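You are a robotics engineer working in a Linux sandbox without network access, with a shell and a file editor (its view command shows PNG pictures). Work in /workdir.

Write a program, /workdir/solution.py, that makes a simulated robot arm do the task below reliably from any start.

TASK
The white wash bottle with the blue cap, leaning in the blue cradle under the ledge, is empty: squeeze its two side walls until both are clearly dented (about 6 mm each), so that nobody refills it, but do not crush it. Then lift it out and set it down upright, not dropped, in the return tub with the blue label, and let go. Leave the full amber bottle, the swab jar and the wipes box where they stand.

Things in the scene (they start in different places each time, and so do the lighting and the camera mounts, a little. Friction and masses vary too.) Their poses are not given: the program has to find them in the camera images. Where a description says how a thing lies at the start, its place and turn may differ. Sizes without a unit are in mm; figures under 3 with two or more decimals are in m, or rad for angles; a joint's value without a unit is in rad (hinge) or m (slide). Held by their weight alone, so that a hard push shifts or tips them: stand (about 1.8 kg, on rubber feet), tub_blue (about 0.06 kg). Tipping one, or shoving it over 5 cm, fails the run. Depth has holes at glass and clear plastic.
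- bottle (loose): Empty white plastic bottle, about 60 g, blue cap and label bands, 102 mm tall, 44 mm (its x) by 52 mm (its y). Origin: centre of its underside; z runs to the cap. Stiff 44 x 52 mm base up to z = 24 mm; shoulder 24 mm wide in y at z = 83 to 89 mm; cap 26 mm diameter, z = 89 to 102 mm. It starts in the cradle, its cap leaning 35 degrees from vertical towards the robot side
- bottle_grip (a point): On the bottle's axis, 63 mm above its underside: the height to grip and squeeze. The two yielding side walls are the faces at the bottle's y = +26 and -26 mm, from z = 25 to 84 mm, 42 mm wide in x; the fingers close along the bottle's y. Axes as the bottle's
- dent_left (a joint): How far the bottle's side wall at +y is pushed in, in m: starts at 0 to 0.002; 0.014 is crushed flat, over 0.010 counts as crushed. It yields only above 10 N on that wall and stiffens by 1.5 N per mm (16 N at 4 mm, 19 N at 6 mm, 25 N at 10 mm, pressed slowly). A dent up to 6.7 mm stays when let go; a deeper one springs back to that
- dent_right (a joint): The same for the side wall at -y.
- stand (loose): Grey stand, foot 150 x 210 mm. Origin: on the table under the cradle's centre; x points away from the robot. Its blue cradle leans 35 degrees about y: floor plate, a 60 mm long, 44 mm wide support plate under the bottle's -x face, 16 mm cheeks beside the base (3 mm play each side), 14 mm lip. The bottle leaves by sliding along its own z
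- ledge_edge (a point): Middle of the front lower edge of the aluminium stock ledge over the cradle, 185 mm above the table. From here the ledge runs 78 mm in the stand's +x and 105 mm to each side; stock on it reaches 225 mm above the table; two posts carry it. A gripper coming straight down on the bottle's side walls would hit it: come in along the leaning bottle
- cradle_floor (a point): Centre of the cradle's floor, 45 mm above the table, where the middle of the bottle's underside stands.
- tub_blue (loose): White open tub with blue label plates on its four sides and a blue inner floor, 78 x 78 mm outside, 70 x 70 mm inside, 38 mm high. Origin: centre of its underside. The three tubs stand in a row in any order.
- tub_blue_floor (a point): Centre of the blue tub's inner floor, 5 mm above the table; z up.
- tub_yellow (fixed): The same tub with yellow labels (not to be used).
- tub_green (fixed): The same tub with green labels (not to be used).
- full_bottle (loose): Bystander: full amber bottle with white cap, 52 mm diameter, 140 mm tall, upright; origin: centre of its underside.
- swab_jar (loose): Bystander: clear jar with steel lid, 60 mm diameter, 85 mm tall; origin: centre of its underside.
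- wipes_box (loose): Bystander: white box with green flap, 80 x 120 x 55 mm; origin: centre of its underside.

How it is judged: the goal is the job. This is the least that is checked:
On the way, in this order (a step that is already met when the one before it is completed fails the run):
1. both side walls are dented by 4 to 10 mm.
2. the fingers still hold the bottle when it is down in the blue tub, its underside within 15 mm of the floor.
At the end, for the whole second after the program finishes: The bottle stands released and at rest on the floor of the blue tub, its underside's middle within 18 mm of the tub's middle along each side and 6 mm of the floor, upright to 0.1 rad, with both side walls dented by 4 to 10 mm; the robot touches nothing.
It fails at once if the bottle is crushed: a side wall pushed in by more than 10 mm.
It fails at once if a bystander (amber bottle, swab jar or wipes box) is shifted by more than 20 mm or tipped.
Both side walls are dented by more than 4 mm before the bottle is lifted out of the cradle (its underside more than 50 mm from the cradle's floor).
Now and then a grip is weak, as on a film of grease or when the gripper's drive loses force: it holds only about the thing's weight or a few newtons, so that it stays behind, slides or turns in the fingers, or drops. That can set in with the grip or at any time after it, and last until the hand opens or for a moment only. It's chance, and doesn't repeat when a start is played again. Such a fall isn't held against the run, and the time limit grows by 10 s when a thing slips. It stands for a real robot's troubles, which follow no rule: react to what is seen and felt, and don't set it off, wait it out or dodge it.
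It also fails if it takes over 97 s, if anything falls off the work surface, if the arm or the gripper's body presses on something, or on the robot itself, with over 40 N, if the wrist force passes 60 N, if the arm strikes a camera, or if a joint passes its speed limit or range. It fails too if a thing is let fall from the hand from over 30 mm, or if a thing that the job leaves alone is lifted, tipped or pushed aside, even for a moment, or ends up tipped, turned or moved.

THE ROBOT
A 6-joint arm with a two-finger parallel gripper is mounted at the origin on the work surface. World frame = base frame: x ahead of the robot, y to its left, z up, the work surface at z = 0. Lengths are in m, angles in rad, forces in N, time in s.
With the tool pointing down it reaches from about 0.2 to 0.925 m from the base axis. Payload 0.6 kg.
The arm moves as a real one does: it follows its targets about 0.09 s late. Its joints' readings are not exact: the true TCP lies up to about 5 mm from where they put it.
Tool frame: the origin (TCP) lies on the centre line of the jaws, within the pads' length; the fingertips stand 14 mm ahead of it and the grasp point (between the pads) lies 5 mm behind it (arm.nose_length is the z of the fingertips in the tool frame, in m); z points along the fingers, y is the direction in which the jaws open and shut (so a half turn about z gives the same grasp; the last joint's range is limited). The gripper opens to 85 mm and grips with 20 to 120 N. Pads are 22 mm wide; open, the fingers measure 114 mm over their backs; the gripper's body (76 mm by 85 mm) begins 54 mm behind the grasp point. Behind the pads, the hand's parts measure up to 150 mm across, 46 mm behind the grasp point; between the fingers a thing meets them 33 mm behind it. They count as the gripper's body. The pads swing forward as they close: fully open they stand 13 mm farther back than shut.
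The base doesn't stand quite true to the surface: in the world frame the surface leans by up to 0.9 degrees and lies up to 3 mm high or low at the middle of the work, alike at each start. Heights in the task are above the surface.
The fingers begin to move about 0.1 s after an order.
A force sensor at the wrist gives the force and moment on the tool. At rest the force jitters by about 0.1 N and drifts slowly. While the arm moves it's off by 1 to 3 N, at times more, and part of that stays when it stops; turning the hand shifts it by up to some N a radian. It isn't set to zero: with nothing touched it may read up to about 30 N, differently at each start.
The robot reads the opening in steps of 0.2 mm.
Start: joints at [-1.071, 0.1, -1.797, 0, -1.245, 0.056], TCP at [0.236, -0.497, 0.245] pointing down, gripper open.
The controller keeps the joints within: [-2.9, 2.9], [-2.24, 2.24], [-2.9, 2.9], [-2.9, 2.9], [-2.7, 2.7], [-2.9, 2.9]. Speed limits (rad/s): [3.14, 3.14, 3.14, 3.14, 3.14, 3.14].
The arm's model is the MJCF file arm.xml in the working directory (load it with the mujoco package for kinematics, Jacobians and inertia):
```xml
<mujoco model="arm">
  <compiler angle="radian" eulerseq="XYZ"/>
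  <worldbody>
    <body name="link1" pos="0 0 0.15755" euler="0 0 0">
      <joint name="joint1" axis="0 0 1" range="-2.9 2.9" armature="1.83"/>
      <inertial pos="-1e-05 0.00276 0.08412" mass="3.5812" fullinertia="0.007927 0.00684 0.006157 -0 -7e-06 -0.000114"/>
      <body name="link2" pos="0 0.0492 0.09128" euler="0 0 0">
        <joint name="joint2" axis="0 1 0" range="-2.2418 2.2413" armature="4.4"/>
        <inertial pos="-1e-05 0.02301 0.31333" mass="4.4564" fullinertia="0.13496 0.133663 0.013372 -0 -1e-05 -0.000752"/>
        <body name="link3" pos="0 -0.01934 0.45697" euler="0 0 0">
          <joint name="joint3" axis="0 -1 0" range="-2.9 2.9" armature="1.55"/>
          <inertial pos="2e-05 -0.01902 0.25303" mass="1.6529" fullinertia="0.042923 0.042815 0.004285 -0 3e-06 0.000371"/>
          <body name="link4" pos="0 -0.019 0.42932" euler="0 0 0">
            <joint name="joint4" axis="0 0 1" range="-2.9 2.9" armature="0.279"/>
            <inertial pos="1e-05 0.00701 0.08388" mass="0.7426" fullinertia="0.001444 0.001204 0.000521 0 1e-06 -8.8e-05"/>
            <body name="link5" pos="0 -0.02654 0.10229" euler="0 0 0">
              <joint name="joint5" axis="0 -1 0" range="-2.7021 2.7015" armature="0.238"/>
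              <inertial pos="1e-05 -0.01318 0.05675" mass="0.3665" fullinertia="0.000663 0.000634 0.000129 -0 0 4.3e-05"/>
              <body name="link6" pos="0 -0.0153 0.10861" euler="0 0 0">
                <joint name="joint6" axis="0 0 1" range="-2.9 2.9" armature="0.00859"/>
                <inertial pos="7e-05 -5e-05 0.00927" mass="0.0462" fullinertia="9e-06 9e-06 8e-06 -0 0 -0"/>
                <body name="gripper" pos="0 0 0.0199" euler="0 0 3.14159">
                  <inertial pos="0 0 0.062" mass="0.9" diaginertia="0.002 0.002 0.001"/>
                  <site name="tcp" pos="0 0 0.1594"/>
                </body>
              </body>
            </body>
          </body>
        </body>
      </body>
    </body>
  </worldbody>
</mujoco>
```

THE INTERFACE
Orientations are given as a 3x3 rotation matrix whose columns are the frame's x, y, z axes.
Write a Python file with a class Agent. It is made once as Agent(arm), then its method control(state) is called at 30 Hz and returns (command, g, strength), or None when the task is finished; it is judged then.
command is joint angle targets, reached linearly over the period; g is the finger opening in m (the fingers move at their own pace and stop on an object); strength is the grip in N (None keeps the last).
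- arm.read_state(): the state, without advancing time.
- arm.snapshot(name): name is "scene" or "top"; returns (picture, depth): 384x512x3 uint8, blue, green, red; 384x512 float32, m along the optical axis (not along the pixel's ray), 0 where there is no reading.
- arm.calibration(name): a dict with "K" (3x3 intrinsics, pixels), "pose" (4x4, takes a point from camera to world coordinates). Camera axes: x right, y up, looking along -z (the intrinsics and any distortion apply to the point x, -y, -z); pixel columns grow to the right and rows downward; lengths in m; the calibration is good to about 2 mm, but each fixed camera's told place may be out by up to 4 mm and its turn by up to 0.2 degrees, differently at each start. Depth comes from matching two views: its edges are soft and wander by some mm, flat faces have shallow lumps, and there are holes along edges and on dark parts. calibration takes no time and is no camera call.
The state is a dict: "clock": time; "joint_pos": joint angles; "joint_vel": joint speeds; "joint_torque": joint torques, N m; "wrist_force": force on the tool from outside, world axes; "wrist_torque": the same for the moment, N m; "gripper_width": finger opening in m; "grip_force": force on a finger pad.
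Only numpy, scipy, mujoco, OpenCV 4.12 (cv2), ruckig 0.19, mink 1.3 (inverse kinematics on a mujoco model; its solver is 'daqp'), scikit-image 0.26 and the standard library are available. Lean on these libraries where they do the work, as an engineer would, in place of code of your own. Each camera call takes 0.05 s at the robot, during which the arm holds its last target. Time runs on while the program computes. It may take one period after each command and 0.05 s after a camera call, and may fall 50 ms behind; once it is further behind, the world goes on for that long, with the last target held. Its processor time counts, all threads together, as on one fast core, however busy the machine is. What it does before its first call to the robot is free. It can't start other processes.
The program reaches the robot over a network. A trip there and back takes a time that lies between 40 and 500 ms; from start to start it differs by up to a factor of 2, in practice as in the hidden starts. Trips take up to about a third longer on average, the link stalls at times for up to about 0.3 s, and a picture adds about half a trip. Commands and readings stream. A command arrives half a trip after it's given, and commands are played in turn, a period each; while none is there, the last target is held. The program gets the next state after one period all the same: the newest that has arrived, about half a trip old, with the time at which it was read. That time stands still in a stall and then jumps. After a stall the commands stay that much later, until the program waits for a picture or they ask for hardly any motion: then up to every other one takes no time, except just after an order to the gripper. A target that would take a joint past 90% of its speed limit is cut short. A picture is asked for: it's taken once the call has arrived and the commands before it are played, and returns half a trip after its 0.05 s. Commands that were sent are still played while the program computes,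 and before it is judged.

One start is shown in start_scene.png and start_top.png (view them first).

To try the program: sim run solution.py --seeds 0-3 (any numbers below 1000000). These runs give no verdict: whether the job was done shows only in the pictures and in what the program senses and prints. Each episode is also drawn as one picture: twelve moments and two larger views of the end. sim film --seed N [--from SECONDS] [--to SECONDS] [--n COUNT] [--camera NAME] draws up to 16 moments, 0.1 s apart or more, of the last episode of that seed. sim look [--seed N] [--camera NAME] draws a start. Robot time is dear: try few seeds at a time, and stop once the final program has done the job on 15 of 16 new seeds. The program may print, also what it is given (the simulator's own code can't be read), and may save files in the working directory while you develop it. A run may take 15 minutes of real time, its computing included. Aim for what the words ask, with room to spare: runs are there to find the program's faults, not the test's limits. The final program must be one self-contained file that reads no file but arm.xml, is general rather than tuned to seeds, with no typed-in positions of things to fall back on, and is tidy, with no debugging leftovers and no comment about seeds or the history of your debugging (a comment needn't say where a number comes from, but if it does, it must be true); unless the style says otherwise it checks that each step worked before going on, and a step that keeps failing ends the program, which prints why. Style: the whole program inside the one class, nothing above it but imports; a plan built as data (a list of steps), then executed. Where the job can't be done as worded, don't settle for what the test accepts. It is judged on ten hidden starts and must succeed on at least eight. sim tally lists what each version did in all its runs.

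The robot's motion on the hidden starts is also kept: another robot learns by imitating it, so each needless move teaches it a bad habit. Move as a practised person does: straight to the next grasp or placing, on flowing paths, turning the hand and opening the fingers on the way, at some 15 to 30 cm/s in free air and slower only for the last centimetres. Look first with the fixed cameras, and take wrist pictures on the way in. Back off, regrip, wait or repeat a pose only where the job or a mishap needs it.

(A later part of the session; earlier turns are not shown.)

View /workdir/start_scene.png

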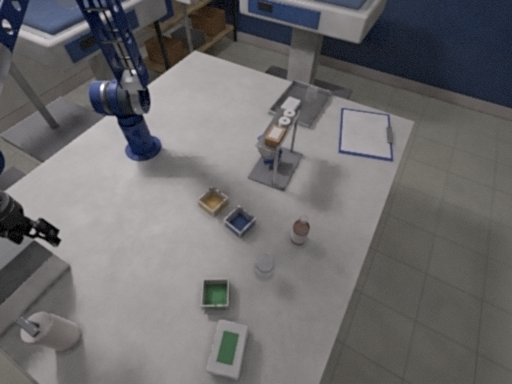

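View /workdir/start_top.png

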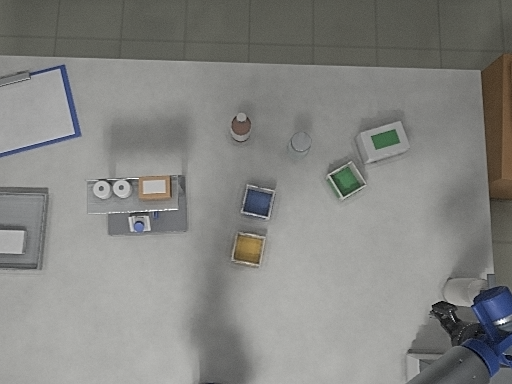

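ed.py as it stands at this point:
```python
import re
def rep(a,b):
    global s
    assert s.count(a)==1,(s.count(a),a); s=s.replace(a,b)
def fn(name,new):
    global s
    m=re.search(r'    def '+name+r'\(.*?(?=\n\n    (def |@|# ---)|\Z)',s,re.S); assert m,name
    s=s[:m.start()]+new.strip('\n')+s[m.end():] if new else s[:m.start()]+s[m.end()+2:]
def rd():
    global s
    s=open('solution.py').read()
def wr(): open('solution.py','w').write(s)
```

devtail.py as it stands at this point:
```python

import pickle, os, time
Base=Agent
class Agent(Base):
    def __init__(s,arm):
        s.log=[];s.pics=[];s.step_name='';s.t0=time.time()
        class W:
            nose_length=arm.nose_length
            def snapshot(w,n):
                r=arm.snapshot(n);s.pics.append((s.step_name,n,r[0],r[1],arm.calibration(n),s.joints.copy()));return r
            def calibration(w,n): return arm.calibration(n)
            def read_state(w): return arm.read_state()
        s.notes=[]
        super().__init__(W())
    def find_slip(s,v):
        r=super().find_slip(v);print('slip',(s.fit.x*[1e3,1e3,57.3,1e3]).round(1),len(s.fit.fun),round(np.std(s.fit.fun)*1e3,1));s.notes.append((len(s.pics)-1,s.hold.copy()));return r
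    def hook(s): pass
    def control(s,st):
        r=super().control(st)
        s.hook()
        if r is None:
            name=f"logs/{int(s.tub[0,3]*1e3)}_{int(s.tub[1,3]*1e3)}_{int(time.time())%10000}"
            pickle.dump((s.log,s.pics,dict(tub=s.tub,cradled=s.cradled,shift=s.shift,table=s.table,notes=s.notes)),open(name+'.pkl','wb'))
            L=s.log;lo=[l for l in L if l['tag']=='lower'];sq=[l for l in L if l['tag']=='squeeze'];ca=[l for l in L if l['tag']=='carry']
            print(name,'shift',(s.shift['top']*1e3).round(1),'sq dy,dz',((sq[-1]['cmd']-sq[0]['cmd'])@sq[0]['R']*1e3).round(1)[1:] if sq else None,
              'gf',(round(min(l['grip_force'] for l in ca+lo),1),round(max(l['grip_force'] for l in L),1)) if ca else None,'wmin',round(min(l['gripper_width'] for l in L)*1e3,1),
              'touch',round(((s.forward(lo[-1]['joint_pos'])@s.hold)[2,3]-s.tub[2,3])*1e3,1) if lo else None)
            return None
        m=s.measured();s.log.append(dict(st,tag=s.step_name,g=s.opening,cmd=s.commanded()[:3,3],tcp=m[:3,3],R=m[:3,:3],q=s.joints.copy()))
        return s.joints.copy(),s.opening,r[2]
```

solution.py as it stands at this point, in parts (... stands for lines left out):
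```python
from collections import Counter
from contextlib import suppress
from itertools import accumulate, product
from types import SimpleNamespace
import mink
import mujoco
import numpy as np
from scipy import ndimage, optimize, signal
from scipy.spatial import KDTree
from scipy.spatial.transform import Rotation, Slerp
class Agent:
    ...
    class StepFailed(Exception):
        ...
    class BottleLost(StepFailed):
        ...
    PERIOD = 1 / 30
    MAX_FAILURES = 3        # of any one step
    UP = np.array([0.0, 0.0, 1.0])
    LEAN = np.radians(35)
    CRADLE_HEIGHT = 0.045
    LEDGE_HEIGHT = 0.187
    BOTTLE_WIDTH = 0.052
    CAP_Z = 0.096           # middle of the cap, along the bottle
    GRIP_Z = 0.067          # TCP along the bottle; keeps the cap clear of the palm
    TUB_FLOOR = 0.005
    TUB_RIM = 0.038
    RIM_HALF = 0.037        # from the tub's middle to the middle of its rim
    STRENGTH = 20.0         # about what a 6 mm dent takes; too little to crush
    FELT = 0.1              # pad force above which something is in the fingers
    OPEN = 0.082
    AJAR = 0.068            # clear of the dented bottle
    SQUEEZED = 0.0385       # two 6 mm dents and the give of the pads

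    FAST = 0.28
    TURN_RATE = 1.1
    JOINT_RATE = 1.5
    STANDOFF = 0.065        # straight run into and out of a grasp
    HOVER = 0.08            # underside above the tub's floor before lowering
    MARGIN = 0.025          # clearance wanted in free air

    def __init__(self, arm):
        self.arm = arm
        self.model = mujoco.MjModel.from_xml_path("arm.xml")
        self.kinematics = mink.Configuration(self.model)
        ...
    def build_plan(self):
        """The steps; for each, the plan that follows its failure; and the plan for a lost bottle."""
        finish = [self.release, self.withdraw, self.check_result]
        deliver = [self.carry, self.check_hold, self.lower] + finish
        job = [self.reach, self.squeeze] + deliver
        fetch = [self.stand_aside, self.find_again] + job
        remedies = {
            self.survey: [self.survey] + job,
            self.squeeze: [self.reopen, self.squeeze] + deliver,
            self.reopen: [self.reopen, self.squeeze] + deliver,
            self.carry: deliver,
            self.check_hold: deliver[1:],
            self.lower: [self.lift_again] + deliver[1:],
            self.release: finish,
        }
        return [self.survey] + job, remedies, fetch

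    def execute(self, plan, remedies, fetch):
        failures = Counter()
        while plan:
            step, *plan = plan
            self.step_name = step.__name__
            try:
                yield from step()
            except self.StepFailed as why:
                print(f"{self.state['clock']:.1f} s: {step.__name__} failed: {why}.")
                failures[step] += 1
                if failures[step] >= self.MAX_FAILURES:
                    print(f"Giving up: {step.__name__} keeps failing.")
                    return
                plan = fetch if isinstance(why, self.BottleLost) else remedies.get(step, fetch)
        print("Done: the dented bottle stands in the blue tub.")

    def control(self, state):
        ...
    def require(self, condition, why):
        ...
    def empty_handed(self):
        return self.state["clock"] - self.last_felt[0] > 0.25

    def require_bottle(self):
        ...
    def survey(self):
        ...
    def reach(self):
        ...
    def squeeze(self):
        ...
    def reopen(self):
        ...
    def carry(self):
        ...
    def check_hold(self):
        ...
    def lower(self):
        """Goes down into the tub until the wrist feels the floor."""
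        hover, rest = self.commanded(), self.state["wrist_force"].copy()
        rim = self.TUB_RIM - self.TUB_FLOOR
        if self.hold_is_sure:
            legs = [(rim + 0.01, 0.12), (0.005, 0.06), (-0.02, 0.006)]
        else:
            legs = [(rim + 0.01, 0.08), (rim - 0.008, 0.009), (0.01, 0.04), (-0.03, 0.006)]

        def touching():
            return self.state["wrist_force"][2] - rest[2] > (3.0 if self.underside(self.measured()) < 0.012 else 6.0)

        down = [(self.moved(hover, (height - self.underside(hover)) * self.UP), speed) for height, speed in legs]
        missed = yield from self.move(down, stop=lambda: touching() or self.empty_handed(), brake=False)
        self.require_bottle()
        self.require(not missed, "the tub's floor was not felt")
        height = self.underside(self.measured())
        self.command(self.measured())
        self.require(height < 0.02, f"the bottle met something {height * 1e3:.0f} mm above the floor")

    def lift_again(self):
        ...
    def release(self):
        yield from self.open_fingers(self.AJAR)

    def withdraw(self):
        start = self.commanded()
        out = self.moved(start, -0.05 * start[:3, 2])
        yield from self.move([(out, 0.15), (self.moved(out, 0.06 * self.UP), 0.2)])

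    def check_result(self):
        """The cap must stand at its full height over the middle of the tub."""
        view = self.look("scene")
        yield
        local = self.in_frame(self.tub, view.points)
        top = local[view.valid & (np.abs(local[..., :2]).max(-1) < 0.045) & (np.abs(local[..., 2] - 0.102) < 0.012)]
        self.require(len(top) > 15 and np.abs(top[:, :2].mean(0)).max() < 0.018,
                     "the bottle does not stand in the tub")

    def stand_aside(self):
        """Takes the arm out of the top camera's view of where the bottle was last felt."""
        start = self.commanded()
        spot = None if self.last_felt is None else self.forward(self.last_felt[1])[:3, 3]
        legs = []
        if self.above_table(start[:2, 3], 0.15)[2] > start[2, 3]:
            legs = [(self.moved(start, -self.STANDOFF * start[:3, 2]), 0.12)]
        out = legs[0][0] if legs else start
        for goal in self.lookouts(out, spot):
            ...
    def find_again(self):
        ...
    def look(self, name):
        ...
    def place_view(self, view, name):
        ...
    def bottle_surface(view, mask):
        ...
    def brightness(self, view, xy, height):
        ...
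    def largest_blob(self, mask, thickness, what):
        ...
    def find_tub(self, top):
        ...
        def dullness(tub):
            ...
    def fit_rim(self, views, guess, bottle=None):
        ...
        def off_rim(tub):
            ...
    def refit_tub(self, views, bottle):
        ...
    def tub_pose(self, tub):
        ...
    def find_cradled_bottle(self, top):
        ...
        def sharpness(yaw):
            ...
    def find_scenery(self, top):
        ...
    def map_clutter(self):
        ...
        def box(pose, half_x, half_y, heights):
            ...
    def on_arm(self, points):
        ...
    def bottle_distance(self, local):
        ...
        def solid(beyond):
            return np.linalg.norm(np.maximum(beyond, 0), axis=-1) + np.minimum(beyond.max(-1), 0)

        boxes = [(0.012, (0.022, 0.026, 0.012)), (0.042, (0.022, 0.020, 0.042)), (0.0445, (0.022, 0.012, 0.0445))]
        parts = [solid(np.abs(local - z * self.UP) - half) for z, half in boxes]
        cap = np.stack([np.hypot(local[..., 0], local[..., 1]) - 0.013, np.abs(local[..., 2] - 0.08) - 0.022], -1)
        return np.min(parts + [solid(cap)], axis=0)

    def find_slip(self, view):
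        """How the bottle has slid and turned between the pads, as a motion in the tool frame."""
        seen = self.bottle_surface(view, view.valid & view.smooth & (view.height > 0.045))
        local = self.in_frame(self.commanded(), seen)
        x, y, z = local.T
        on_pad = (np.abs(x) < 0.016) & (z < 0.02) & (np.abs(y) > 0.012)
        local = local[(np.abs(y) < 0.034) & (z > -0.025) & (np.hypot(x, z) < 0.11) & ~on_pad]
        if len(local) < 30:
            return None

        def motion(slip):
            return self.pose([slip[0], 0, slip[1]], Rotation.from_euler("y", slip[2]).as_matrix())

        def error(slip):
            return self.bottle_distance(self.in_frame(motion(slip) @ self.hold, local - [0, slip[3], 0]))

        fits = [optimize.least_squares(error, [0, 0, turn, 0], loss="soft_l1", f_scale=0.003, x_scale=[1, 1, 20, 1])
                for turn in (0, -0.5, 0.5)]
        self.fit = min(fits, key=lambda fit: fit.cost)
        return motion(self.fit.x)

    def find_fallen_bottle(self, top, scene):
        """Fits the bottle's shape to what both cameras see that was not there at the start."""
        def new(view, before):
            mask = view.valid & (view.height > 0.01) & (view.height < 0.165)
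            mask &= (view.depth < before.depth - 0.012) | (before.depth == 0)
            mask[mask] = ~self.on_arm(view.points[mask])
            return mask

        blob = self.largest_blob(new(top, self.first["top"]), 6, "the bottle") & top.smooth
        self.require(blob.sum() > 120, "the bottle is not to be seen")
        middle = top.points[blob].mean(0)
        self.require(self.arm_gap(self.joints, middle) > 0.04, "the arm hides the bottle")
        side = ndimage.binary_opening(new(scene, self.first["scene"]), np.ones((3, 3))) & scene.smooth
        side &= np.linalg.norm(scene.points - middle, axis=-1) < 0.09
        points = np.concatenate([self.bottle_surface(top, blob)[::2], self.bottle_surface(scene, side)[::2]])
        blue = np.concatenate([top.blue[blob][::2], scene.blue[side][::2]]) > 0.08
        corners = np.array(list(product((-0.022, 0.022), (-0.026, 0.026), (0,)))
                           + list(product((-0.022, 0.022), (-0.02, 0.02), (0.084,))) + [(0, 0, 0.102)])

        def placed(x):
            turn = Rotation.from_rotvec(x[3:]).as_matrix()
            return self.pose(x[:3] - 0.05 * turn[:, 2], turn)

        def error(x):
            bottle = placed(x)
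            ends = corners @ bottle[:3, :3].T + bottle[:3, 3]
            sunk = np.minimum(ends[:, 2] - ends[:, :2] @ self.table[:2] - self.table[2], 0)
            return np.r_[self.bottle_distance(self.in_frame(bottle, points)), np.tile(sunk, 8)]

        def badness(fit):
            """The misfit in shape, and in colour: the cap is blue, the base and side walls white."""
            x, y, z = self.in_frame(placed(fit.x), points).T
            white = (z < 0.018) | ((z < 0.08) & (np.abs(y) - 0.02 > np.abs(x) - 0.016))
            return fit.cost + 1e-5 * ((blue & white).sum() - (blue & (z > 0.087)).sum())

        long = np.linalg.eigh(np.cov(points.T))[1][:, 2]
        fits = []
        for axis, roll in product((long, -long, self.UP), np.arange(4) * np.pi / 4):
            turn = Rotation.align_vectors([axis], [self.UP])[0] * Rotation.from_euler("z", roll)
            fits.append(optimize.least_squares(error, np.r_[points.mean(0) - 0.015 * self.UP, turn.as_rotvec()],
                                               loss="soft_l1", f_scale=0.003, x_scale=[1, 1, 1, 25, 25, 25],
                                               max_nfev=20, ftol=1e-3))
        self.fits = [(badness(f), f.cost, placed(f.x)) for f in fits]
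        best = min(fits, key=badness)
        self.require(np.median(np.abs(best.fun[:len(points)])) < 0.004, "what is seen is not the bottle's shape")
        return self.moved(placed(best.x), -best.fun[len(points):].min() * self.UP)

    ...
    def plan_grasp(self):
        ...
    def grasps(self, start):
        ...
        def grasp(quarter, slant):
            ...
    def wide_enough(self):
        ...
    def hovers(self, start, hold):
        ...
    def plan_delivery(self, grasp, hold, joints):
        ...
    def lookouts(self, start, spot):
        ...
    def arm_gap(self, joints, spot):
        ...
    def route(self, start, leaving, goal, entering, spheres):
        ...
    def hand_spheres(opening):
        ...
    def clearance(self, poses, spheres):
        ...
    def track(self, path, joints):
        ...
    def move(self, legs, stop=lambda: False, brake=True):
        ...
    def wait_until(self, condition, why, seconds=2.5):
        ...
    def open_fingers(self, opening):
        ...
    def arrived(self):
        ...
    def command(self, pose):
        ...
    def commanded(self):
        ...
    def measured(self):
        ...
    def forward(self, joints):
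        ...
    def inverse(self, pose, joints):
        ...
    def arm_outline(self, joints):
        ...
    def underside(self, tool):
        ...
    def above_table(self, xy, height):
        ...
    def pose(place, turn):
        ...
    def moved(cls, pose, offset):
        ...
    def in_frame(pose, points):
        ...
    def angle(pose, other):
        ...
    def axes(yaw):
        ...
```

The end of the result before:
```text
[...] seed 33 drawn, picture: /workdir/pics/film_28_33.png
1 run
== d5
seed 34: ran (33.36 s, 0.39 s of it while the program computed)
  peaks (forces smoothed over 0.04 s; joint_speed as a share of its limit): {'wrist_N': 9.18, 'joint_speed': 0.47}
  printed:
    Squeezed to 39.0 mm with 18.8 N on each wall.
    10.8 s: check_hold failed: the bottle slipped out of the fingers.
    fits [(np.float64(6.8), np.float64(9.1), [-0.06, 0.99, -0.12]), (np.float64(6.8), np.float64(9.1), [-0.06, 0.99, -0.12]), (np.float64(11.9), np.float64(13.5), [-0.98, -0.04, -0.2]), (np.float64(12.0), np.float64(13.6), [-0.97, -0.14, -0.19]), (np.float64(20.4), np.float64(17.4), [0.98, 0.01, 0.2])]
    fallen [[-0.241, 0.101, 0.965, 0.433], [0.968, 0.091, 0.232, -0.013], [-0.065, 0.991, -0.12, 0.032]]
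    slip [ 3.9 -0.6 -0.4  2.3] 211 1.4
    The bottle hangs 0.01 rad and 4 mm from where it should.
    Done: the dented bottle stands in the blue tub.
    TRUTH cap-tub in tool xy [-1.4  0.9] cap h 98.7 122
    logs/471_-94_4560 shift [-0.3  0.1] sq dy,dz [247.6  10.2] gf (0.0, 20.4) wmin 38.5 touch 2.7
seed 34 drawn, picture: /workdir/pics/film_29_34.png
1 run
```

```bash
cd /workdir; sim film --seed 33 --from 12.4 --to 13.5 --n 6; python -c "
import cv2,glob;f=sorted(glob.glob('pics/part_*_33.png'))[-1];print(f,cv2.imread(f).shape)"
```

View /workdir/pics/film_28_33.png

```text
picture: /workdir/pics/part_2_33.png
pics/part_2_33.png (600, 1200, 3)
```

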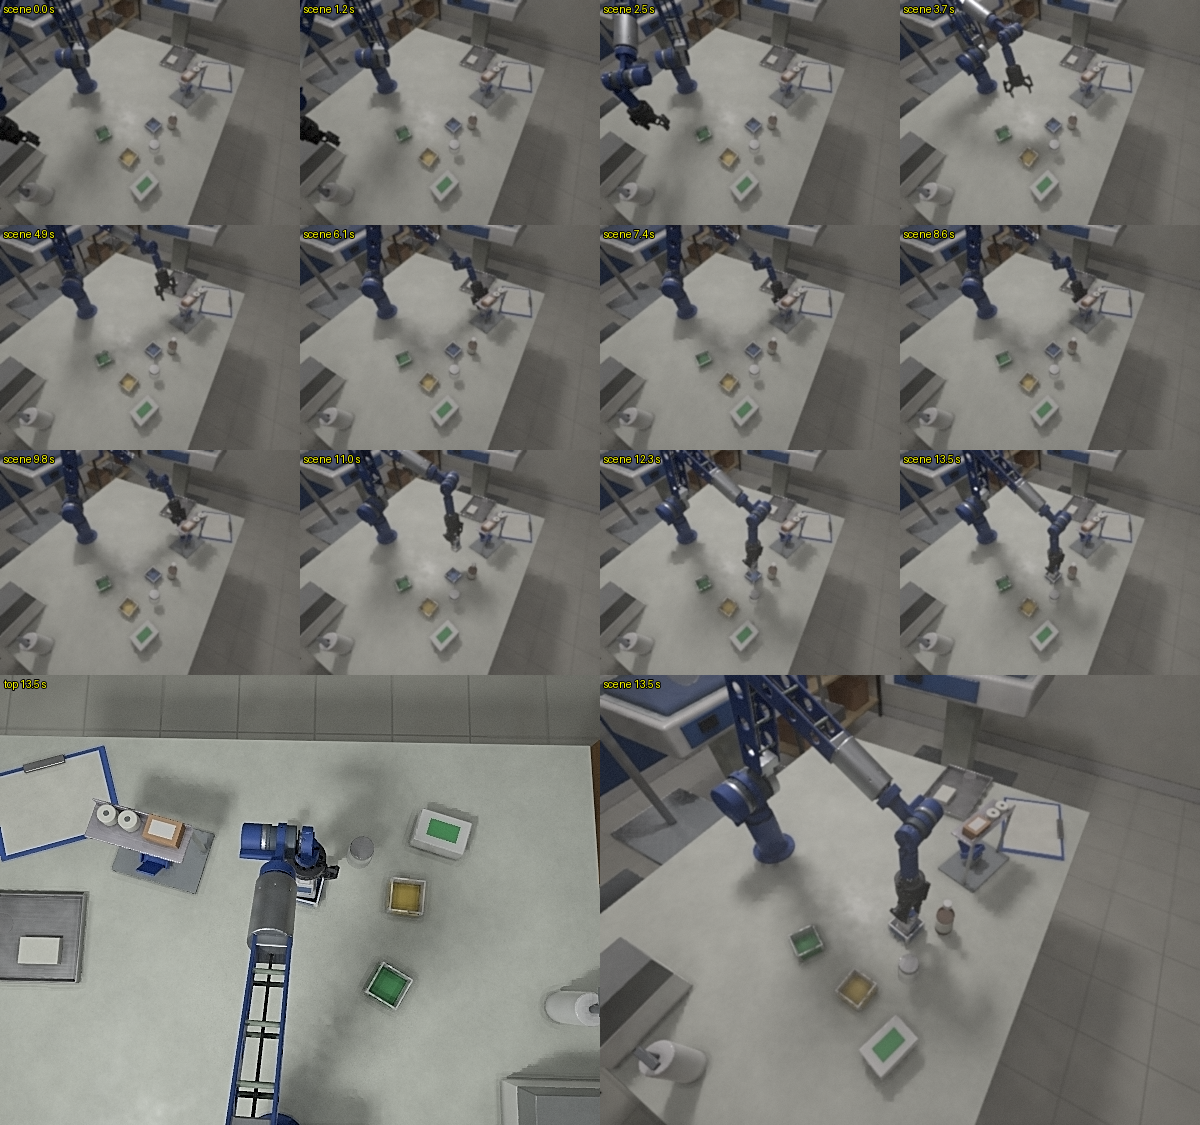

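```bash
cd /workdir; cat > e5.py <<'E'
from ed import *
rd()
rep("HOVER = 0.08  ","HOVER = 0.065 ")
rep("self.last_felt[0] > 0.25","self.last_felt[0] > 0.1")
rep('''        if self.hold_is_sure:
            legs = [(rim + 0.01, 0.12), (0.005, 0.06), (-0.02, 0.006)]
        else:
            legs = [(rim + 0.01, 0.08), (rim - 0.008, 0.009), (0.01, 0.04), (-0.03, 0.006)]
''','''        # Rows of (underside height, speed). The link's delay makes the arm overrun a touch,
        # so it creeps where one is expected: at the floor, and at the rim if the hold is in doubt.
        if self.hold_is_sure:
            legs = [(0.005, 0.045), (-0.02, 0.006)]
        else:
            legs = [(rim + 0.008, 0.045), (rim - 0.006, 0.009), (0.009, 0.035), (-0.03, 0.006)]
''')
rep("            self.step_name = step.__name__\n","")
rep('''        self.fit = min(fits, key=lambda fit: fit.cost)
        return motion(self.fit.x)''','''        return motion(min(fits, key=lambda fit: fit.cost).x)''')
rep("        self.fits = [(badness(f), f.cost, placed(f.x)) for f in fits]\n","")
fn('check_result','''
    def check_result(self):
        """The cap must stand at its full height over the middle of the tub."""
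        view = self.look("scene")
        yield
        local = self.in_frame(self.tub, self.bottle_surface(view, view.valid))
        top = local[(np.abs(local[:, :2]).max(1) < 0.045) & (np.abs(local[:, 2] - 0.104) < 0.012)]
        self.require(len(top) > 15, "the bottle does not stand in the tub")
        off = np.abs(top[:, :2].mean(0)).max()
        self.require(off < 0.018, "the bottle leans or stands off the tub's middle")
        print(f"The cap stands {np.median(top[:, 2]) * 1e3:.0f} mm above the tub's floor, "
              f"{off * 1e3:.0f} mm from its middle.")
''')
wr()
E
python e5.py
python - <<'E'
s=open('/workdir/devtail.py').read()
a=s.index('    def find_slip');b=s.index('    def hook')
s=s[:a]+'''    def find_slip(s,v):
        r=super().find_slip(v);print('slip',None if r is None else ((r[:3,3]*1e3).round(1),round(s.angle(r,np.eye(4)),2)));return r
'''+s[b:]
s=s.replace("        s.hook()\n","""        g=s.runner.gi_yieldfrom
        if g is not None and 'step' in g.gi_frame.f_locals and 'plan' in g.gi_frame.f_locals: s.step_name=g.gi_frame.f_locals['step'].__name__
        s.hook()
""")
open('/workdir/devtail.py','w').write(s)
E
mk(){ (cat solution.py; sed 's/def control(s,st)/def control0(s,st)/' devtail.py; cat truth.py f_multi.py; echo "$2") > $1; }
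mk d4.py "MODE='late';STEP='lower';WHEN=10"; mk d5.py "MODE='late';STEP='carry';WHEN=66"; sim run d4.py --seeds 33;  sim run d5.py --seeds 35-36; cat solution.py
```

```text
seed 33: ran (33.47 s, 0.37 s of it while the program computed)
  peaks (forces smoothed over 0.04 s; joint_speed as a share of its limit): {'wrist_N': 11.96, 'joint_speed': 0.37}
  printed:
    Squeezed to 39.0 mm with 19.1 N on each wall.
    slip (array([-4. ,  0. , -2.9]), 0.02)
    12.9 s: lower failed: the bottle slipped out of the fingers.
    fits []
    fallen [[0.935, 0.353, 0.024, 0.583], [-0.354, 0.935, 0.032, -0.057], [-0.011, -0.039, 0.999, 0.004]]
    slip (array([-1.2,  0. ,  0.6]), 0.02)
    The bottle hangs 0.02 rad and 1 mm from where it should.
    The cap stands 100 mm above the tub's floor, 3 mm from its middle.
    Done: the dented bottle stands in the blue tub.
    TRUTH cap-tub in tool xy [ 1.4 -1.1] cap h 102.3 113
    logs/584_-56_4620 shift [ 2.  -1.6] sq dy,dz [347.6  53.7] gf (0.0, 19.2) wmin 38.5 touch 3.6
seed 33 drawn, picture: /workdir/pics/film_30_33.png
1 run
seed 35: ran (32.15 s, 0.44 s of it while the program computed)
  peaks (forces smoothed over 0.04 s; joint_speed as a share of its limit): {'wrist_N': 8.91, 'joint_speed': 0.46}
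  printed:
    Squeezed to 39.1 mm with 18.9 N on each wall.
    10.3 s: carry failed: the bottle slipped out of the fingers.
    fits []
    fallen [[0.026, -0.97, -0.24, 0.488], [-0.01, -0.24, 0.971, -0.305], [-1.0, -0.023, -0.016, 0.026]]
    slip (array([0.8, 0. , 1.5]), 0.03)
    The bottle hangs 0.03 rad and 2 mm from where it should.
    The cap stands 101 mm above the tub's floor, 5 mm from its middle.
    Done: the dented bottle stands in the blue tub.
    TRUTH cap-tub in tool xy [-1.7  1.5] cap h 98.3 119
    logs/416_-407_4643 shift [ 0.9 -3.1] sq dy,dz [327.1 -84.7] gf (0.0, 19.4) wmin 38.5 touch -1.0
seed 36: ran (33.87 s, 0.48 s of it while the program computed)
  peaks (forces smoothed over 0.04 s; joint_speed as a share of its limit): {'wrist_N': 11.63, 'joint_speed': 0.46}
  printed:
    Squeezed to 39.0 mm with 18.9 N on each wall.
    11.5 s: carry failed: the bottle slipped out of the fingers.
    fits []
    fallen [[0.998, -0.031, -0.053, 0.534], [0.05, -0.096, 0.994, -0.157], [-0.036, -0.995, -0.095, 0.029]]
    slip (array([2.2, 0. , 1.2]), 0.03)
    The bottle hangs 0.03 rad and 2 mm from where it should.
    The cap stands 101 mm above the tub's floor, 3 mm from its middle.
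    Done: the dented bottle stands in the blue tub.
    TRUTH cap-tub in tool xy [-2.8 -0.3] cap h 96.6 123
    logs/428_-340_4645 shift [1.4 2.7] sq dy,dz [330.6 -26.7] gf (0.0, 21.5) wmin 38.5 touch 1.4
seed 35 drawn, picture: /workdir/pics/film_32_35.png
seed 36 drawn, picture: /workdir/pics/film_32_36.png
2 run
from collections import Counter
from contextlib import suppress
from itertools import accumulate, product
from types import SimpleNamespace

import mink
import mujoco
import numpy as np
from scipy import ndimage, optimize, signal
from scipy.spatial import KDTree
from scipy.spatial.transform import Rotation, Slerp


class Agent:
    """Dents the empty wash bottle in its cradle and stands it in the blue tub.

    Poses are 4x4 matrices; units are m, rad, N and s. Each step is a generator
    that yields once per control period and raises StepFailed if its check fails.
    """

    class StepFailed(Exception):
        """A step's check did not pass."""

    class BottleLost(StepFailed):
        """The bottle is not in the fingers, or not where it should be."""

    PERIOD = 1 / 30
    MAX_FAILURES = 3        # of any one step
    UP = np.array([0.0, 0.0, 1.0])

    LEAN = np.radians(35)
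    CRADLE_HEIGHT = 0.045
    LEDGE_HEIGHT = 0.187
    BOTTLE_WIDTH = 0.052
    CAP_Z = 0.096           # middle of the cap, along the bottle
    GRIP_Z = 0.067          # TCP along the bottle; keeps the cap clear of the palm
    TUB_FLOOR = 0.005
    TUB_RIM = 0.038
    RIM_HALF = 0.037        # from the tub's middle to the middle of its rim

    STRENGTH = 20.0         # about what a 6 mm dent takes; too little to crush
    FELT = 0.1              # pad force above which something is in the fingers
    OPEN = 0.082
    AJAR = 0.068            # clear of the dented bottle
    SQUEEZED = 0.0385       # two 6 mm dents and the give of the pads

    FAST = 0.28
    TURN_RATE = 1.1
    JOINT_RATE = 1.5
    STANDOFF = 0.065        # straight run into and out of a grasp
    HOVER = 0.065           # underside above the tub's floor before lowering
    MARGIN = 0.025          # clearance wanted in free air

    def __init__(self, arm):
        self.arm = arm
        self.model = mujoco.MjModel.from_xml_path("arm.xml")
        self.kinematics = mink.Configuration(self.model)
        self.tcp_task = mink.FrameTask("tcp", "site", 1.0, 0.3)
        self.state = None
        self.joints = None      # commanded joint angles
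        self.opening = self.OPEN
        self.shift = {"top": np.zeros(2), "scene": np.zeros(2)}
        self.table = None       # (a, b, c) of the plane z = a x + b y + c
        self.tub = None         # pose of the middle of the blue tub's floor
        self.cradled = None     # pose of the bottle in its cradle
        self.bottle = None      # pose of the bottle to be grasped
        self.in_cradle = True
        self.hold = None        # pose of the bottle in the tool frame
        self.hold_is_sure = False
        self.scenery = None     # points on the things that stay where they are
        self.clutter = None     # KDTree of all the points to keep clear of
        self.first = None       # the views of the untouched scene
        self.home = None        # the start pose, which hides nothing from the cameras
        self.last_felt = None   # (clock, joints) when the pads last felt the bottle
        self.dented = False
        self.runner = self.execute(*self.build_plan())

    # ------------------------------------------------------------------ plan

    def build_plan(self):
        """The steps; for each, the plan that follows its failure; and the plan for a lost bottle."""
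        finish = [self.release, self.withdraw, self.check_result]
        deliver = [self.carry, self.check_hold, self.lower] + finish
        job = [self.reach, self.squeeze] + deliver
        fetch = [self.stand_aside, self.find_again] + job
        remedies = {
            self.survey: [self.survey] + job,
            self.squeeze: [self.reopen, self.squeeze] + deliver,
            self.reopen: [self.reopen, self.squeeze] + deliver,
            self.carry: deliver,
            self.check_hold: deliver[1:],
            self.lower: [self.lift_again] + deliver[1:],
            self.release: finish,
        }
        return [self.survey] + job, remedies, fetch

    def execute(self, plan, remedies, fetch):
        failures = Counter()
        while plan:
            step, *plan = plan
            try:
                yield from step()
            except self.StepFailed as why:
                print(f"{self.state['clock']:.1f} s: {step.__name__} failed: {why}.")
                failures[step] += 1
                if failures[step] >= self.MAX_FAILURES:
                    print(f"Giving up: {step.__name__} keeps failing.")
                    return
                plan = fetch if isinstance(why, self.BottleLost) else remedies.get(step, fetch)
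        print("Done: the dented bottle stands in the blue tub.")

    def control(self, state):
        self.state = state
        if self.joints is None:
            self.joints = np.array(state["joint_pos"])
            self.home = self.commanded()
        if state["grip_force"] > self.FELT:
            self.last_felt = (state["clock"], np.array(state["joint_pos"]))
        try:
            next(self.runner)
        except StopIteration:
            return None
        return self.joints.copy(), self.opening, self.STRENGTH

    def require(self, condition, why):
        if not condition:
            raise self.StepFailed(why)

    def empty_handed(self):
        return self.state["clock"] - self.last_felt[0] > 0.1

    def require_bottle(self):
        if self.empty_handed():
            raise self.BottleLost("the bottle slipped out of the fingers")

    # ----------------------------------------------------------------- steps

    def survey(self):
        """Finds the table, the tub, the bottle and the obstacles in both cameras."""
        self.first = {name: self.look(name) for name in self.shift}
        top, scene = self.first["top"], self.first["scene"]
        self.table = (top.plane + scene.plane) / 2
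        tub = self.find_tub(top)
        # The cameras' mounting errors are independent: meet halfway between them.
        apart = self.fit_rim([scene], tub)[:2] - self.fit_rim([top], tub)[:2]
        self.shift["top"] = self.shift["top"] + apart / 2
        self.shift["scene"] = self.shift["scene"] - apart / 2
        for name, view in self.first.items():
            self.place_view(view, name)
        self.tub = self.tub_pose(tub + np.r_[apart / 2, 0])
        self.cradled = self.bottle = self.find_cradled_bottle(top)
        self.scenery = self.find_scenery(top)
        self.map_clutter()
        yield

    def reach(self):
        """Comes in along the tool's axis until the pads stand beside the bottle's walls."""
        grasp, path = self.plan_grasp()
        self.opening = self.wide_enough()
        self.hold = np.linalg.inv(grasp) @ self.bottle
        self.hold_is_sure = self.bottle is self.cradled
        near = self.moved(grasp, -0.015 * grasp[:3, 2])
        rest = self.state["wrist_force"].copy()
        clear = yield from self.move(
            [(pose, self.FAST) for pose in path] + [(near, 0.13), (grasp, 0.05)],
            stop=lambda: np.linalg.norm(self.state["wrist_force"] - rest) > 20)
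        self.require(clear, "the hand met something on its way in")

    def squeeze(self):
        """Closes on the walls; the hand gives way so that both are loaded alike."""
        start, offset = self.commanded(), np.zeros(3)
        rest, peak, steady, stalled = self.state["wrist_force"].copy(), 0.0, 0, 0.0
        for _ in range(round(10 / self.PERIOD)):
            width, grip = self.state["gripper_width"], self.state["grip_force"]
            if width > self.wide_enough() - 0.012 and grip <= self.FELT:
                rest = self.state["wrist_force"].copy()
            _, sideways, axial = (self.state["wrist_force"] - rest) @ start[:3, :3]
            one_sided, closed = abs(sideways) > 2.0, self.opening == self.SQUEEZED

            peak = max(peak, grip - abs(sideways) / 2)
            deep = self.dented or (peak > 17.0 and width < self.SQUEEZED + 0.002)
            steady = steady + 1 if closed and deep and grip > 8 and not one_sided else 0
            if steady >= 4:
                if not self.dented:
                    print(f"Squeezed to {width * 1e3:.1f} mm with {peak:.1f} N on each wall.")
                self.dented = True
                return
            if stalled > 1.8:
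                break

            if axial < -8.0:
                offset[2] -= 0.002 * self.PERIOD
            if one_sided:
                offset[1] += np.sign(sideways) * 0.004 * self.PERIOD
            elif closed:
                stalled += self.PERIOD
            else:
                closing = (0.04 if self.opening > 0.064 else 0.013) * self.PERIOD
                self.opening = max(self.opening - closing, self.SQUEEZED)
                # The pads swing forward as they close; draw back so as not to ram the bottle.
                if self.opening < self.BOTTLE_WIDTH:
                    offset[2] -= 0.2 * closing
            self.command(self.moved(start, start[:3, :3] @ offset))
            yield
        if grip <= self.FELT and width < self.SQUEEZED + 0.001:
            raise self.BottleLost("the fingers closed on nothing")
        raise self.StepFailed(f"the fingers stop at {width * 1e3:.1f} mm with {grip:.1f} N")

    def reopen(self):
        """Lets go after a squeeze that fell short, and goes back to the depth of the grasp."""
        yield from self.open_fingers(self.wide_enough())
        here = self.commanded()
        drawn_back = self.in_frame(here, (self.bottle @ np.linalg.inv(self.hold))[:3, 3])[2]
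        yield from self.move([(self.moved(here, drawn_back * here[:3, 2]), 0.02)])

    def carry(self):
        """Draws the bottle out and brings it upright over the tub."""
        start = self.commanded()
        delivery = self.plan_delivery(start, self.hold, self.joints)
        self.require(delivery, "the tub is out of reach")
        way_out, path = delivery
        free = self.moved(start, 0.015 * way_out)
        yield from self.move([(free, 0.06), (path[0], 0.15)] + [(pose, self.FAST) for pose in path[1:]],
                             stop=self.empty_handed)
        self.require_bottle()

    def check_hold(self):
        """Looks at how the bottle hangs in the fingers, and allows for it if it has slipped."""
        view = self.look("scene")
        yield from self.wait_until(self.arrived, "the arm does not come to rest")
        self.require_bottle()
        slip = self.find_slip(view)
        if slip is None:
            self.hold_is_sure = False
            return
        turn, slide = self.angle(np.eye(4), slip), np.linalg.norm(slip[:3, 3])
        if self.hold_is_sure and turn < 0.15 and slide < 0.009:
            self.hold = self.moved(self.hold, [0, 0, slip[2, 3]])
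            return
        print(f"The bottle hangs {turn:.2f} rad and {slide * 1e3:.0f} mm from where it should.")
        self.hold, self.hold_is_sure = slip @ self.hold, False
        self.refit_tub([view], self.commanded() @ self.hold)
        hovers = self.hovers(self.commanded(), self.hold)
        self.require(hovers, "there is no room for the hand at the tub")
        yield from self.move([(hovers[0], 0.12)], stop=self.empty_handed)
        self.require_bottle()

    def lower(self):
        """Goes down into the tub until the wrist feels the floor."""
        hover, rest = self.commanded(), self.state["wrist_force"].copy()
        rim = self.TUB_RIM - self.TUB_FLOOR
        # Rows of (underside height, speed). The link's delay makes the arm overrun a touch,
        # so it creeps where one is expected: at the floor, and at the rim if the hold is in doubt.
        if self.hold_is_sure:
            legs = [(0.005, 0.045), (-0.02, 0.006)]
        else:
            legs = [(rim + 0.008, 0.045), (rim - 0.006, 0.009), (0.009, 0.035), (-0.03, 0.006)]

        def touching():
            return self.state["wrist_force"][2] - rest[2] > (3.0 if self.underside(self.measured()) < 0.012 else 6.0)

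        down = [(self.moved(hover, (height - self.underside(hover)) * self.UP), speed) for height, speed in legs]
        missed = yield from self.move(down, stop=lambda: touching() or self.empty_handed(), brake=False)
        self.require_bottle()
        self.require(not missed, "the tub's floor was not felt")
        height = self.underside(self.measured())
        self.command(self.measured())
        self.require(height < 0.02, f"the bottle met something {height * 1e3:.0f} mm above the floor")
< truncated lines 314-577 >
...points - middle, axis=-1) < 0.09
        points = np.concatenate([self.bottle_surface(top, blob)[::2], self.bottle_surface(scene, side)[::2]])
        blue = np.concatenate([top.blue[blob][::2], scene.blue[side][::2]]) > 0.08
        corners = np.array(list(product((-0.022, 0.022), (-0.026, 0.026), (0,)))
                           + list(product((-0.022, 0.022), (-0.02, 0.02), (0.084,))) + [(0, 0, 0.102)])

        def placed(x):
            turn = Rotation.from_rotvec(x[3:]).as_matrix()
            return self.pose(x[:3] - 0.05 * turn[:, 2], turn)

        def error(x):
            bottle = placed(x)
            ends = corners @ bottle[:3, :3].T + bottle[:3, 3]
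            sunk = np.minimum(ends[:, 2] - ends[:, :2] @ self.table[:2] - self.table[2], 0)
            return np.r_[self.bottle_distance(self.in_frame(bottle, points)), np.tile(sunk, 8)]

        def badness(fit):
            """The misfit in shape, and in colour: the cap is blue, the base and side walls white."""
            x, y, z = self.in_frame(placed(fit.x), points).T
            white = (z < 0.018) | ((z < 0.08) & (np.abs(y) - 0.02 > np.abs(x) - 0.016))
            return fit.cost + 1e-5 * ((blue & white).sum() - (blue & (z > 0.087)).sum())

        long = np.linalg.eigh(np.cov(points.T))[1][:, 2]
        fits = []
        for axis, roll in product((long, -long, self.UP), np.arange(4) * np.pi / 4):
            turn = Rotation.align_vectors([axis], [self.UP])[0] * Rotation.from_euler("z", roll)
            fits.append(optimize.least_squares(error, np.r_[points.mean(0) - 0.015 * self.UP, turn.as_rotvec()],
                                               loss="soft_l1", f_scale=0.003, x_scale=[1, 1, 1, 25, 25, 25],
                                               max_nfev=20, ftol=1e-3))
        best = min(fits, key=badness)
        self.require(np.median(np.abs(best.fun[:len(points)])) < 0.004, "what is seen is not the bottle's shape")
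        return self.moved(placed(best.x), -best.fun[len(points):].min() * self.UP)

    # -------------------------------------------------------------- planning

    def plan_grasp(self):
        """The grasp to take, and a path to the start of the straight run into it."""
        start = self.commanded()
        for grasp in self.grasps(start):
            before = self.moved(grasp, -self.STANDOFF * grasp[:3, 2])
            path = self.route(start, None, before, grasp[:3, 2], self.hand_spheres(self.wide_enough()))
            joints = self.track(path + [grasp], self.joints)
            if joints is not None and self.plan_delivery(grasp, np.linalg.inv(grasp) @ self.bottle, joints):
                return grasp, path
        raise self.StepFailed("there is no grasp from which the bottle can be delivered")

    def grasps(self, start):
        """Tool poses on the bottle, best first: along its axis in the cradle, else aslant if need be."""
        def grasp(quarter, slant):
            turn = Rotation.from_euler("ZYX", [quarter * np.pi / 2, slant, np.pi]).as_matrix()
            # Aslant, the pads sit lower on the walls and a little off the axis, clear of the table.
            place = (self.GRIP_Z - 0.008 * abs(np.sin(slant))) * self.UP - 0.005 * turn[:, 2] * [1, 1, 0]
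            return self.bottle @ self.pose(place, turn)

        if self.in_cradle:
            return [grasp(0, 0), grasp(2, 0)]
        options = []
        for quarter, slant in product(range(4), np.radians([0, -20, 20, -35, 35, -48, 48, -58, 58, -68, 68, -78, 78])):
            pose = grasp(quarter, slant)
            lean = np.arccos(np.clip(-pose[2, 2], -1, 1))
            run_in = [self.moved(pose, -back * pose[:3, 2]) for back in (0, 0.02, 0.04, self.STANDOFF)]
            room = self.clearance(run_in, self.hand_spheres(self.wide_enough())).min()
            if lean < 1.0 and room > 0.002:
                cost = slant ** 2 + lean ** 2 + 5 * pose[2, 1] ** 2 + 0.2 * self.angle(start, pose)
                options.append((cost + 100 * max(0.0, 0.01 - room), pose))
        return [pose for _, pose in sorted(options, key=lambda option: option[0])]

    def wide_enough(self):
        """The opening to come in with: a dented bottle needs less, which helps in tight places."""
        return self.AJAR if self.dented else self.OPEN

    def hovers(self, start, hold):
        """Tool poses that hold the bottle upright and square over the tub, best first."""
        options = []
        for quarter in range(4):
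            upright = self.tub @ self.pose(np.zeros(3), Rotation.from_euler("z", quarter * np.pi / 2).as_matrix())
            down = upright @ np.linalg.inv(hold)
            hover = self.moved(down, self.HOVER * self.UP)
            out = self.moved(down, -0.05 * down[:3, 2])
            room = self.clearance([down, hover, out], self.hand_spheres(self.AJAR)).min()
            if room > 0:
                options.append((self.angle(start, hover) + 150 * max(0.0, 0.012 - room), hover))
        return [pose for _, pose in sorted(options, key=lambda option: option[0])]

    def plan_delivery(self, grasp, hold, joints):
        """The way out of a grasp and the path from there to the tub, or None if there is none."""
        load = [np.r_[(hold @ [0, 0, z, 1])[:3], 0.033] for z in (0.02, 0.065)]
        spheres = np.vstack([self.hand_spheres(self.SQUEEZED)] + load)
        ways = [-grasp[:3, 2]] if self.in_cradle else [self.UP, -grasp[:3, 2]]
        way_out = max(ways, key=lambda way: self.clearance(
            [self.moved(grasp, far * way) for far in (0.02, 0.04, self.STANDOFF)], spheres).sum())
        out = self.moved(grasp, self.STANDOFF * way_out)
        for hover in self.hovers(out, hold):
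            path = self.route(out, way_out, hover, -self.UP, spheres)
            if self.track(path + [self.moved(hover, -self.HOVER * self.UP)], joints) is not None:
                return way_out, path
        return None

    def lookouts(self, start, spot):
        """Tool poses that leave the spot in view, nearest first, and last the start pose."""
        options = []
        if spot is not None:
            for swing, pull in product(np.arange(-0.9, 0.91, 0.15), (1.0, 0.8, 0.65)):
                turn = Rotation.from_euler("z", swing).as_matrix()
                place = turn @ [pull * start[0, 3], pull * start[1, 3], max(start[2, 3], 0.2)]
                pose = self.pose(place, turn @ start[:3, :3])
                joints = self.track([pose], self.joints + swing * np.eye(6)[0])
                if (joints is not None and self.arm_gap(joints, self.above_table(spot[:2], 0.04)) > 0.12
                        and self.clearance([pose], self.hand_spheres(self.OPEN))[0] > self.MARGIN):
                    options.append(pose)
        return sorted(options, key=lambda pose: np.linalg.norm(pose[:3, 3] - start[:3, 3])) + [self.home]

    def arm_gap(self, joints, spot):
        """How far from a spot the arm appears to the top camera, measured at the spot's height."""
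        eye, arm = self.first["top"].camera[:3, 3], self.arm_outline(joints)
        scale = (eye[2] - spot[2]) / (eye[2] - arm[:, 2])
        return (np.linalg.norm(eye + (arm - eye) * scale[:, None] - spot, axis=1) - 0.05 * scale).min()

    def route(self, start, leaving, goal, entering, spheres):
        """The shortest of a family of smooth curves that keeps the spheres clear of the clutter."""
        a, d = start[:3, 3], goal[:3, 3]
        span = np.linalg.norm(d - a)
        handle = min(0.07, span / 2)
        b = a + ((d - a) / 3 if leaving is None else handle * leaving)
        c = d - ((d - a) / 3 if entering is None else handle * entering)
        s = (1 - np.cos(np.linspace(0, np.pi, 31)))[:, None] / 2
        curve = (1 - s) ** 3 * a + 3 * s * (1 - s) ** 2 * b + 3 * s ** 2 * (1 - s) * c + s ** 3 * d
        blend = Slerp([0, 1], Rotation.from_matrix([start[:3, :3], goal[:3, :3]]))
        turns = blend(np.clip(s ** 2 * (3 - 2 * s), 0, 1)[:, 0]).as_matrix()
        inward = -np.r_[(a + d)[:2], 0] / np.linalg.norm((a + d)[:2])
        best = (np.inf, None)
        for rise, tuck in product((0, 0.03, 0.06, 0.1, 0.15), (0, 0.04, 0.08)):
            places = curve + 16 * (s * (1 - s)) ** 2 * (rise * self.UP + tuck * inward)
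            length = np.linalg.norm(np.diff(places, axis=0), axis=1).sum()
            if length < best[0]:
                path = [self.pose(place, turn) for place, turn in zip(places, turns)]
                cost = length + 3 * np.maximum(self.MARGIN - self.clearance(path, spheres), 0).sum()
                best = min(best, (cost, path), key=lambda option: option[0])
        return best[1]

    @staticmethod
    def hand_spheres(opening):
        """Rows of (x, y, z, radius) in the tool frame that stand for the fingers, hand and wrist."""
        finger = [(0.007, 0.002, 0.011), (0.008, -0.014, 0.012), (0.012, -0.032, 0.014), (0.014, -0.052, 0.02)]
        fingers = [(0, side * (opening / 2 + y), z, radius) for side in (-1, 1) for y, z, radius in finger]
        body = [(0, 0, -0.095, 0.044), (0, 0, -0.14, 0.044), (0, 0, -0.21, 0.05), (0, 0, -0.29, 0.075)]
        return np.array(fingers + body)

    def clearance(self, poses, spheres):
        """For each tool pose, the least gap between the spheres and the clutter or the table."""
        poses = np.array(poses)
        centres = np.einsum("nij,sj->nsi", poses[:, :3, :3], spheres[:, :3]) + poses[:, None, :3, 3]
        to_table = centres[..., 2] - centres[..., :2] @ self.table[:2] - self.table[2]
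        to_clutter = self.clutter.query(centres, distance_upper_bound=0.11)[0]
        return (np.minimum(to_table, to_clutter) - spheres[:, 3]).min(1)

    def track(self, path, joints):
        """The joint angles at the end of a path, or None if the arm cannot follow it."""
        for pose in path:
            before, joints = joints, self.inverse(pose, joints)
            if (np.any(np.abs(joints) > self.model.jnt_range[:, 1] - 0.1) or np.abs(joints - before).max() > 0.8
                    or np.abs(self.forward(joints) - pose).max() > 0.005):
                return None
            forearm = np.linspace(*self.kinematics.data.xpos[[3, 5]], 9)[3:]
            if self.clutter.query(forearm, distance_upper_bound=0.07)[0].min() < np.inf or forearm[-1, 2] < 0.1:
                return None
            if np.hypot(*forearm[-1, :2]) < 0.2:    # the wrist would meet the arm's own base
                return None
        return joints

    # ---------------------------------------------------------------- motion

    def move(self, legs, stop=lambda: False, brake=True):
        """Flows through legs of (pose, speed). Returns False if stop() cut the move short."""
        poses = np.array([self.commanded()] + [pose for pose, _ in legs])
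        turns = Rotation.from_matrix(poses[:, :3, :3])
        joints = list(accumulate(poses[1:], lambda joints, pose: self.inverse(pose, joints), initial=self.joints))
        durations = np.max([np.linalg.norm(np.diff(poses[:, :3, 3], axis=0), axis=1) / [speed for _, speed in legs],
                            (turns[1:] * turns[:-1].inv()).magnitude() / self.TURN_RATE,
                            np.abs(np.diff(joints, axis=0)).max(1) / self.JOINT_RATE], axis=0)
        times = np.r_[0, np.cumsum(durations + 1e-6)]
        ticks = np.minimum(np.arange(0, times[-1] + self.PERIOD, self.PERIOD), times[-1])
        quaternions = Slerp(times, turns)(ticks).as_quat()
        quaternions[1:] *= np.cumprod(np.sign((quaternions[1:] * quaternions[:-1]).sum(1)))[:, None]
        samples = np.column_stack([np.interp(ticks, times, axis) for axis in poses[:, :3, 3].T] + [quaternions])

        # A moving average over the samples eases the start, the corners and the stop.
        window = signal.windows.hann(15)[1:-1]
        recent = np.tile(samples[0], (len(window), 1))
        index, last, stopped = 0, len(samples) - 1, False
        while index < last + len(window) - 1:
            if not stopped and stop():
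                if not brake:
                    return False
                stopped, last = True, min(index, last)
            index += 1
            recent = np.vstack([recent[1:], samples[min(index, last)]])
            mean = np.average(recent, axis=0, weights=window)
            self.command(self.pose(mean[:3], Rotation.from_quat(mean[3:]).as_matrix()))
            yield
        return not stopped

    def wait_until(self, condition, why, seconds=2.5):
        for _ in range(round(seconds / self.PERIOD)):
            yield
            if condition():
                return
        raise self.StepFailed(why)

    def open_fingers(self, opening):
        self.opening = opening
        yield from self.wait_until(lambda: self.state["gripper_width"] > opening - 0.005, "the fingers do not open")

    def arrived(self):
        return np.linalg.norm(self.measured()[:3, 3] - self.commanded()[:3, 3]) < 0.002

    def command(self, pose):
        self.joints = self.inverse(pose, self.joints)

    # -------------------------------------------------------------- geometry

    def commanded(self):
        return self.forward(self.joints)

    def measured(self):
        return self.forward(self.state["joint_pos"])

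    def forward(self, joints):
        self.kinematics.update(joints)
        return self.kinematics.get_transform_frame_to_world("tcp", "site").as_matrix()

    def inverse(self, pose, joints):
        self.kinematics.update(joints)
        self.tcp_task.set_target(mink.SE3.from_matrix(pose))
        for _ in range(3):
            step = mink.solve_ik(self.kinematics, [self.tcp_task], 1.0, "daqp", damping=1e-6, limits=[])
            self.kinematics.integrate_inplace(step, 1.0)
        return self.kinematics.q.copy()

    def arm_outline(self, joints):
        """Points along the arm's links, from the base to the TCP."""
        tcp = self.forward(joints)[:3, 3]
        corners = np.vstack([self.kinematics.data.xpos, tcp])
        return np.linspace(corners[:-1], corners[1:], 16).reshape(-1, 3)

    def underside(self, tool):
        """The held bottle's height above the tub's floor for a tool pose."""
        return (tool @ self.hold)[2, 3] - self.tub[2, 3]

    def above_table(self, xy, height):
        return np.r_[xy, xy @ self.table[:2] + self.table[2] + height]

    @staticmethod
    def pose(place, turn):
        pose = np.eye(4)
        pose[:3, :3], pose[:3, 3] = turn, place
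        return pose

    @classmethod
    def moved(cls, pose, offset):
        return cls.pose(pose[:3, 3] + offset, pose[:3, :3])

    @staticmethod
    def in_frame(pose, points):
        return (points - pose[:3, 3]) @ pose[:3, :3]

    @staticmethod
    def angle(pose, other):
        return Rotation.from_matrix(pose[:3, :3].T @ other[:3, :3]).magnitude()

    @staticmethod
    def axes(yaw):
        """Rows: the x and y directions of a frame turned by yaw in the plane."""
        return np.array([[np.cos(yaw), np.sin(yaw)], [-np.sin(yaw), np.cos(yaw)]])
```

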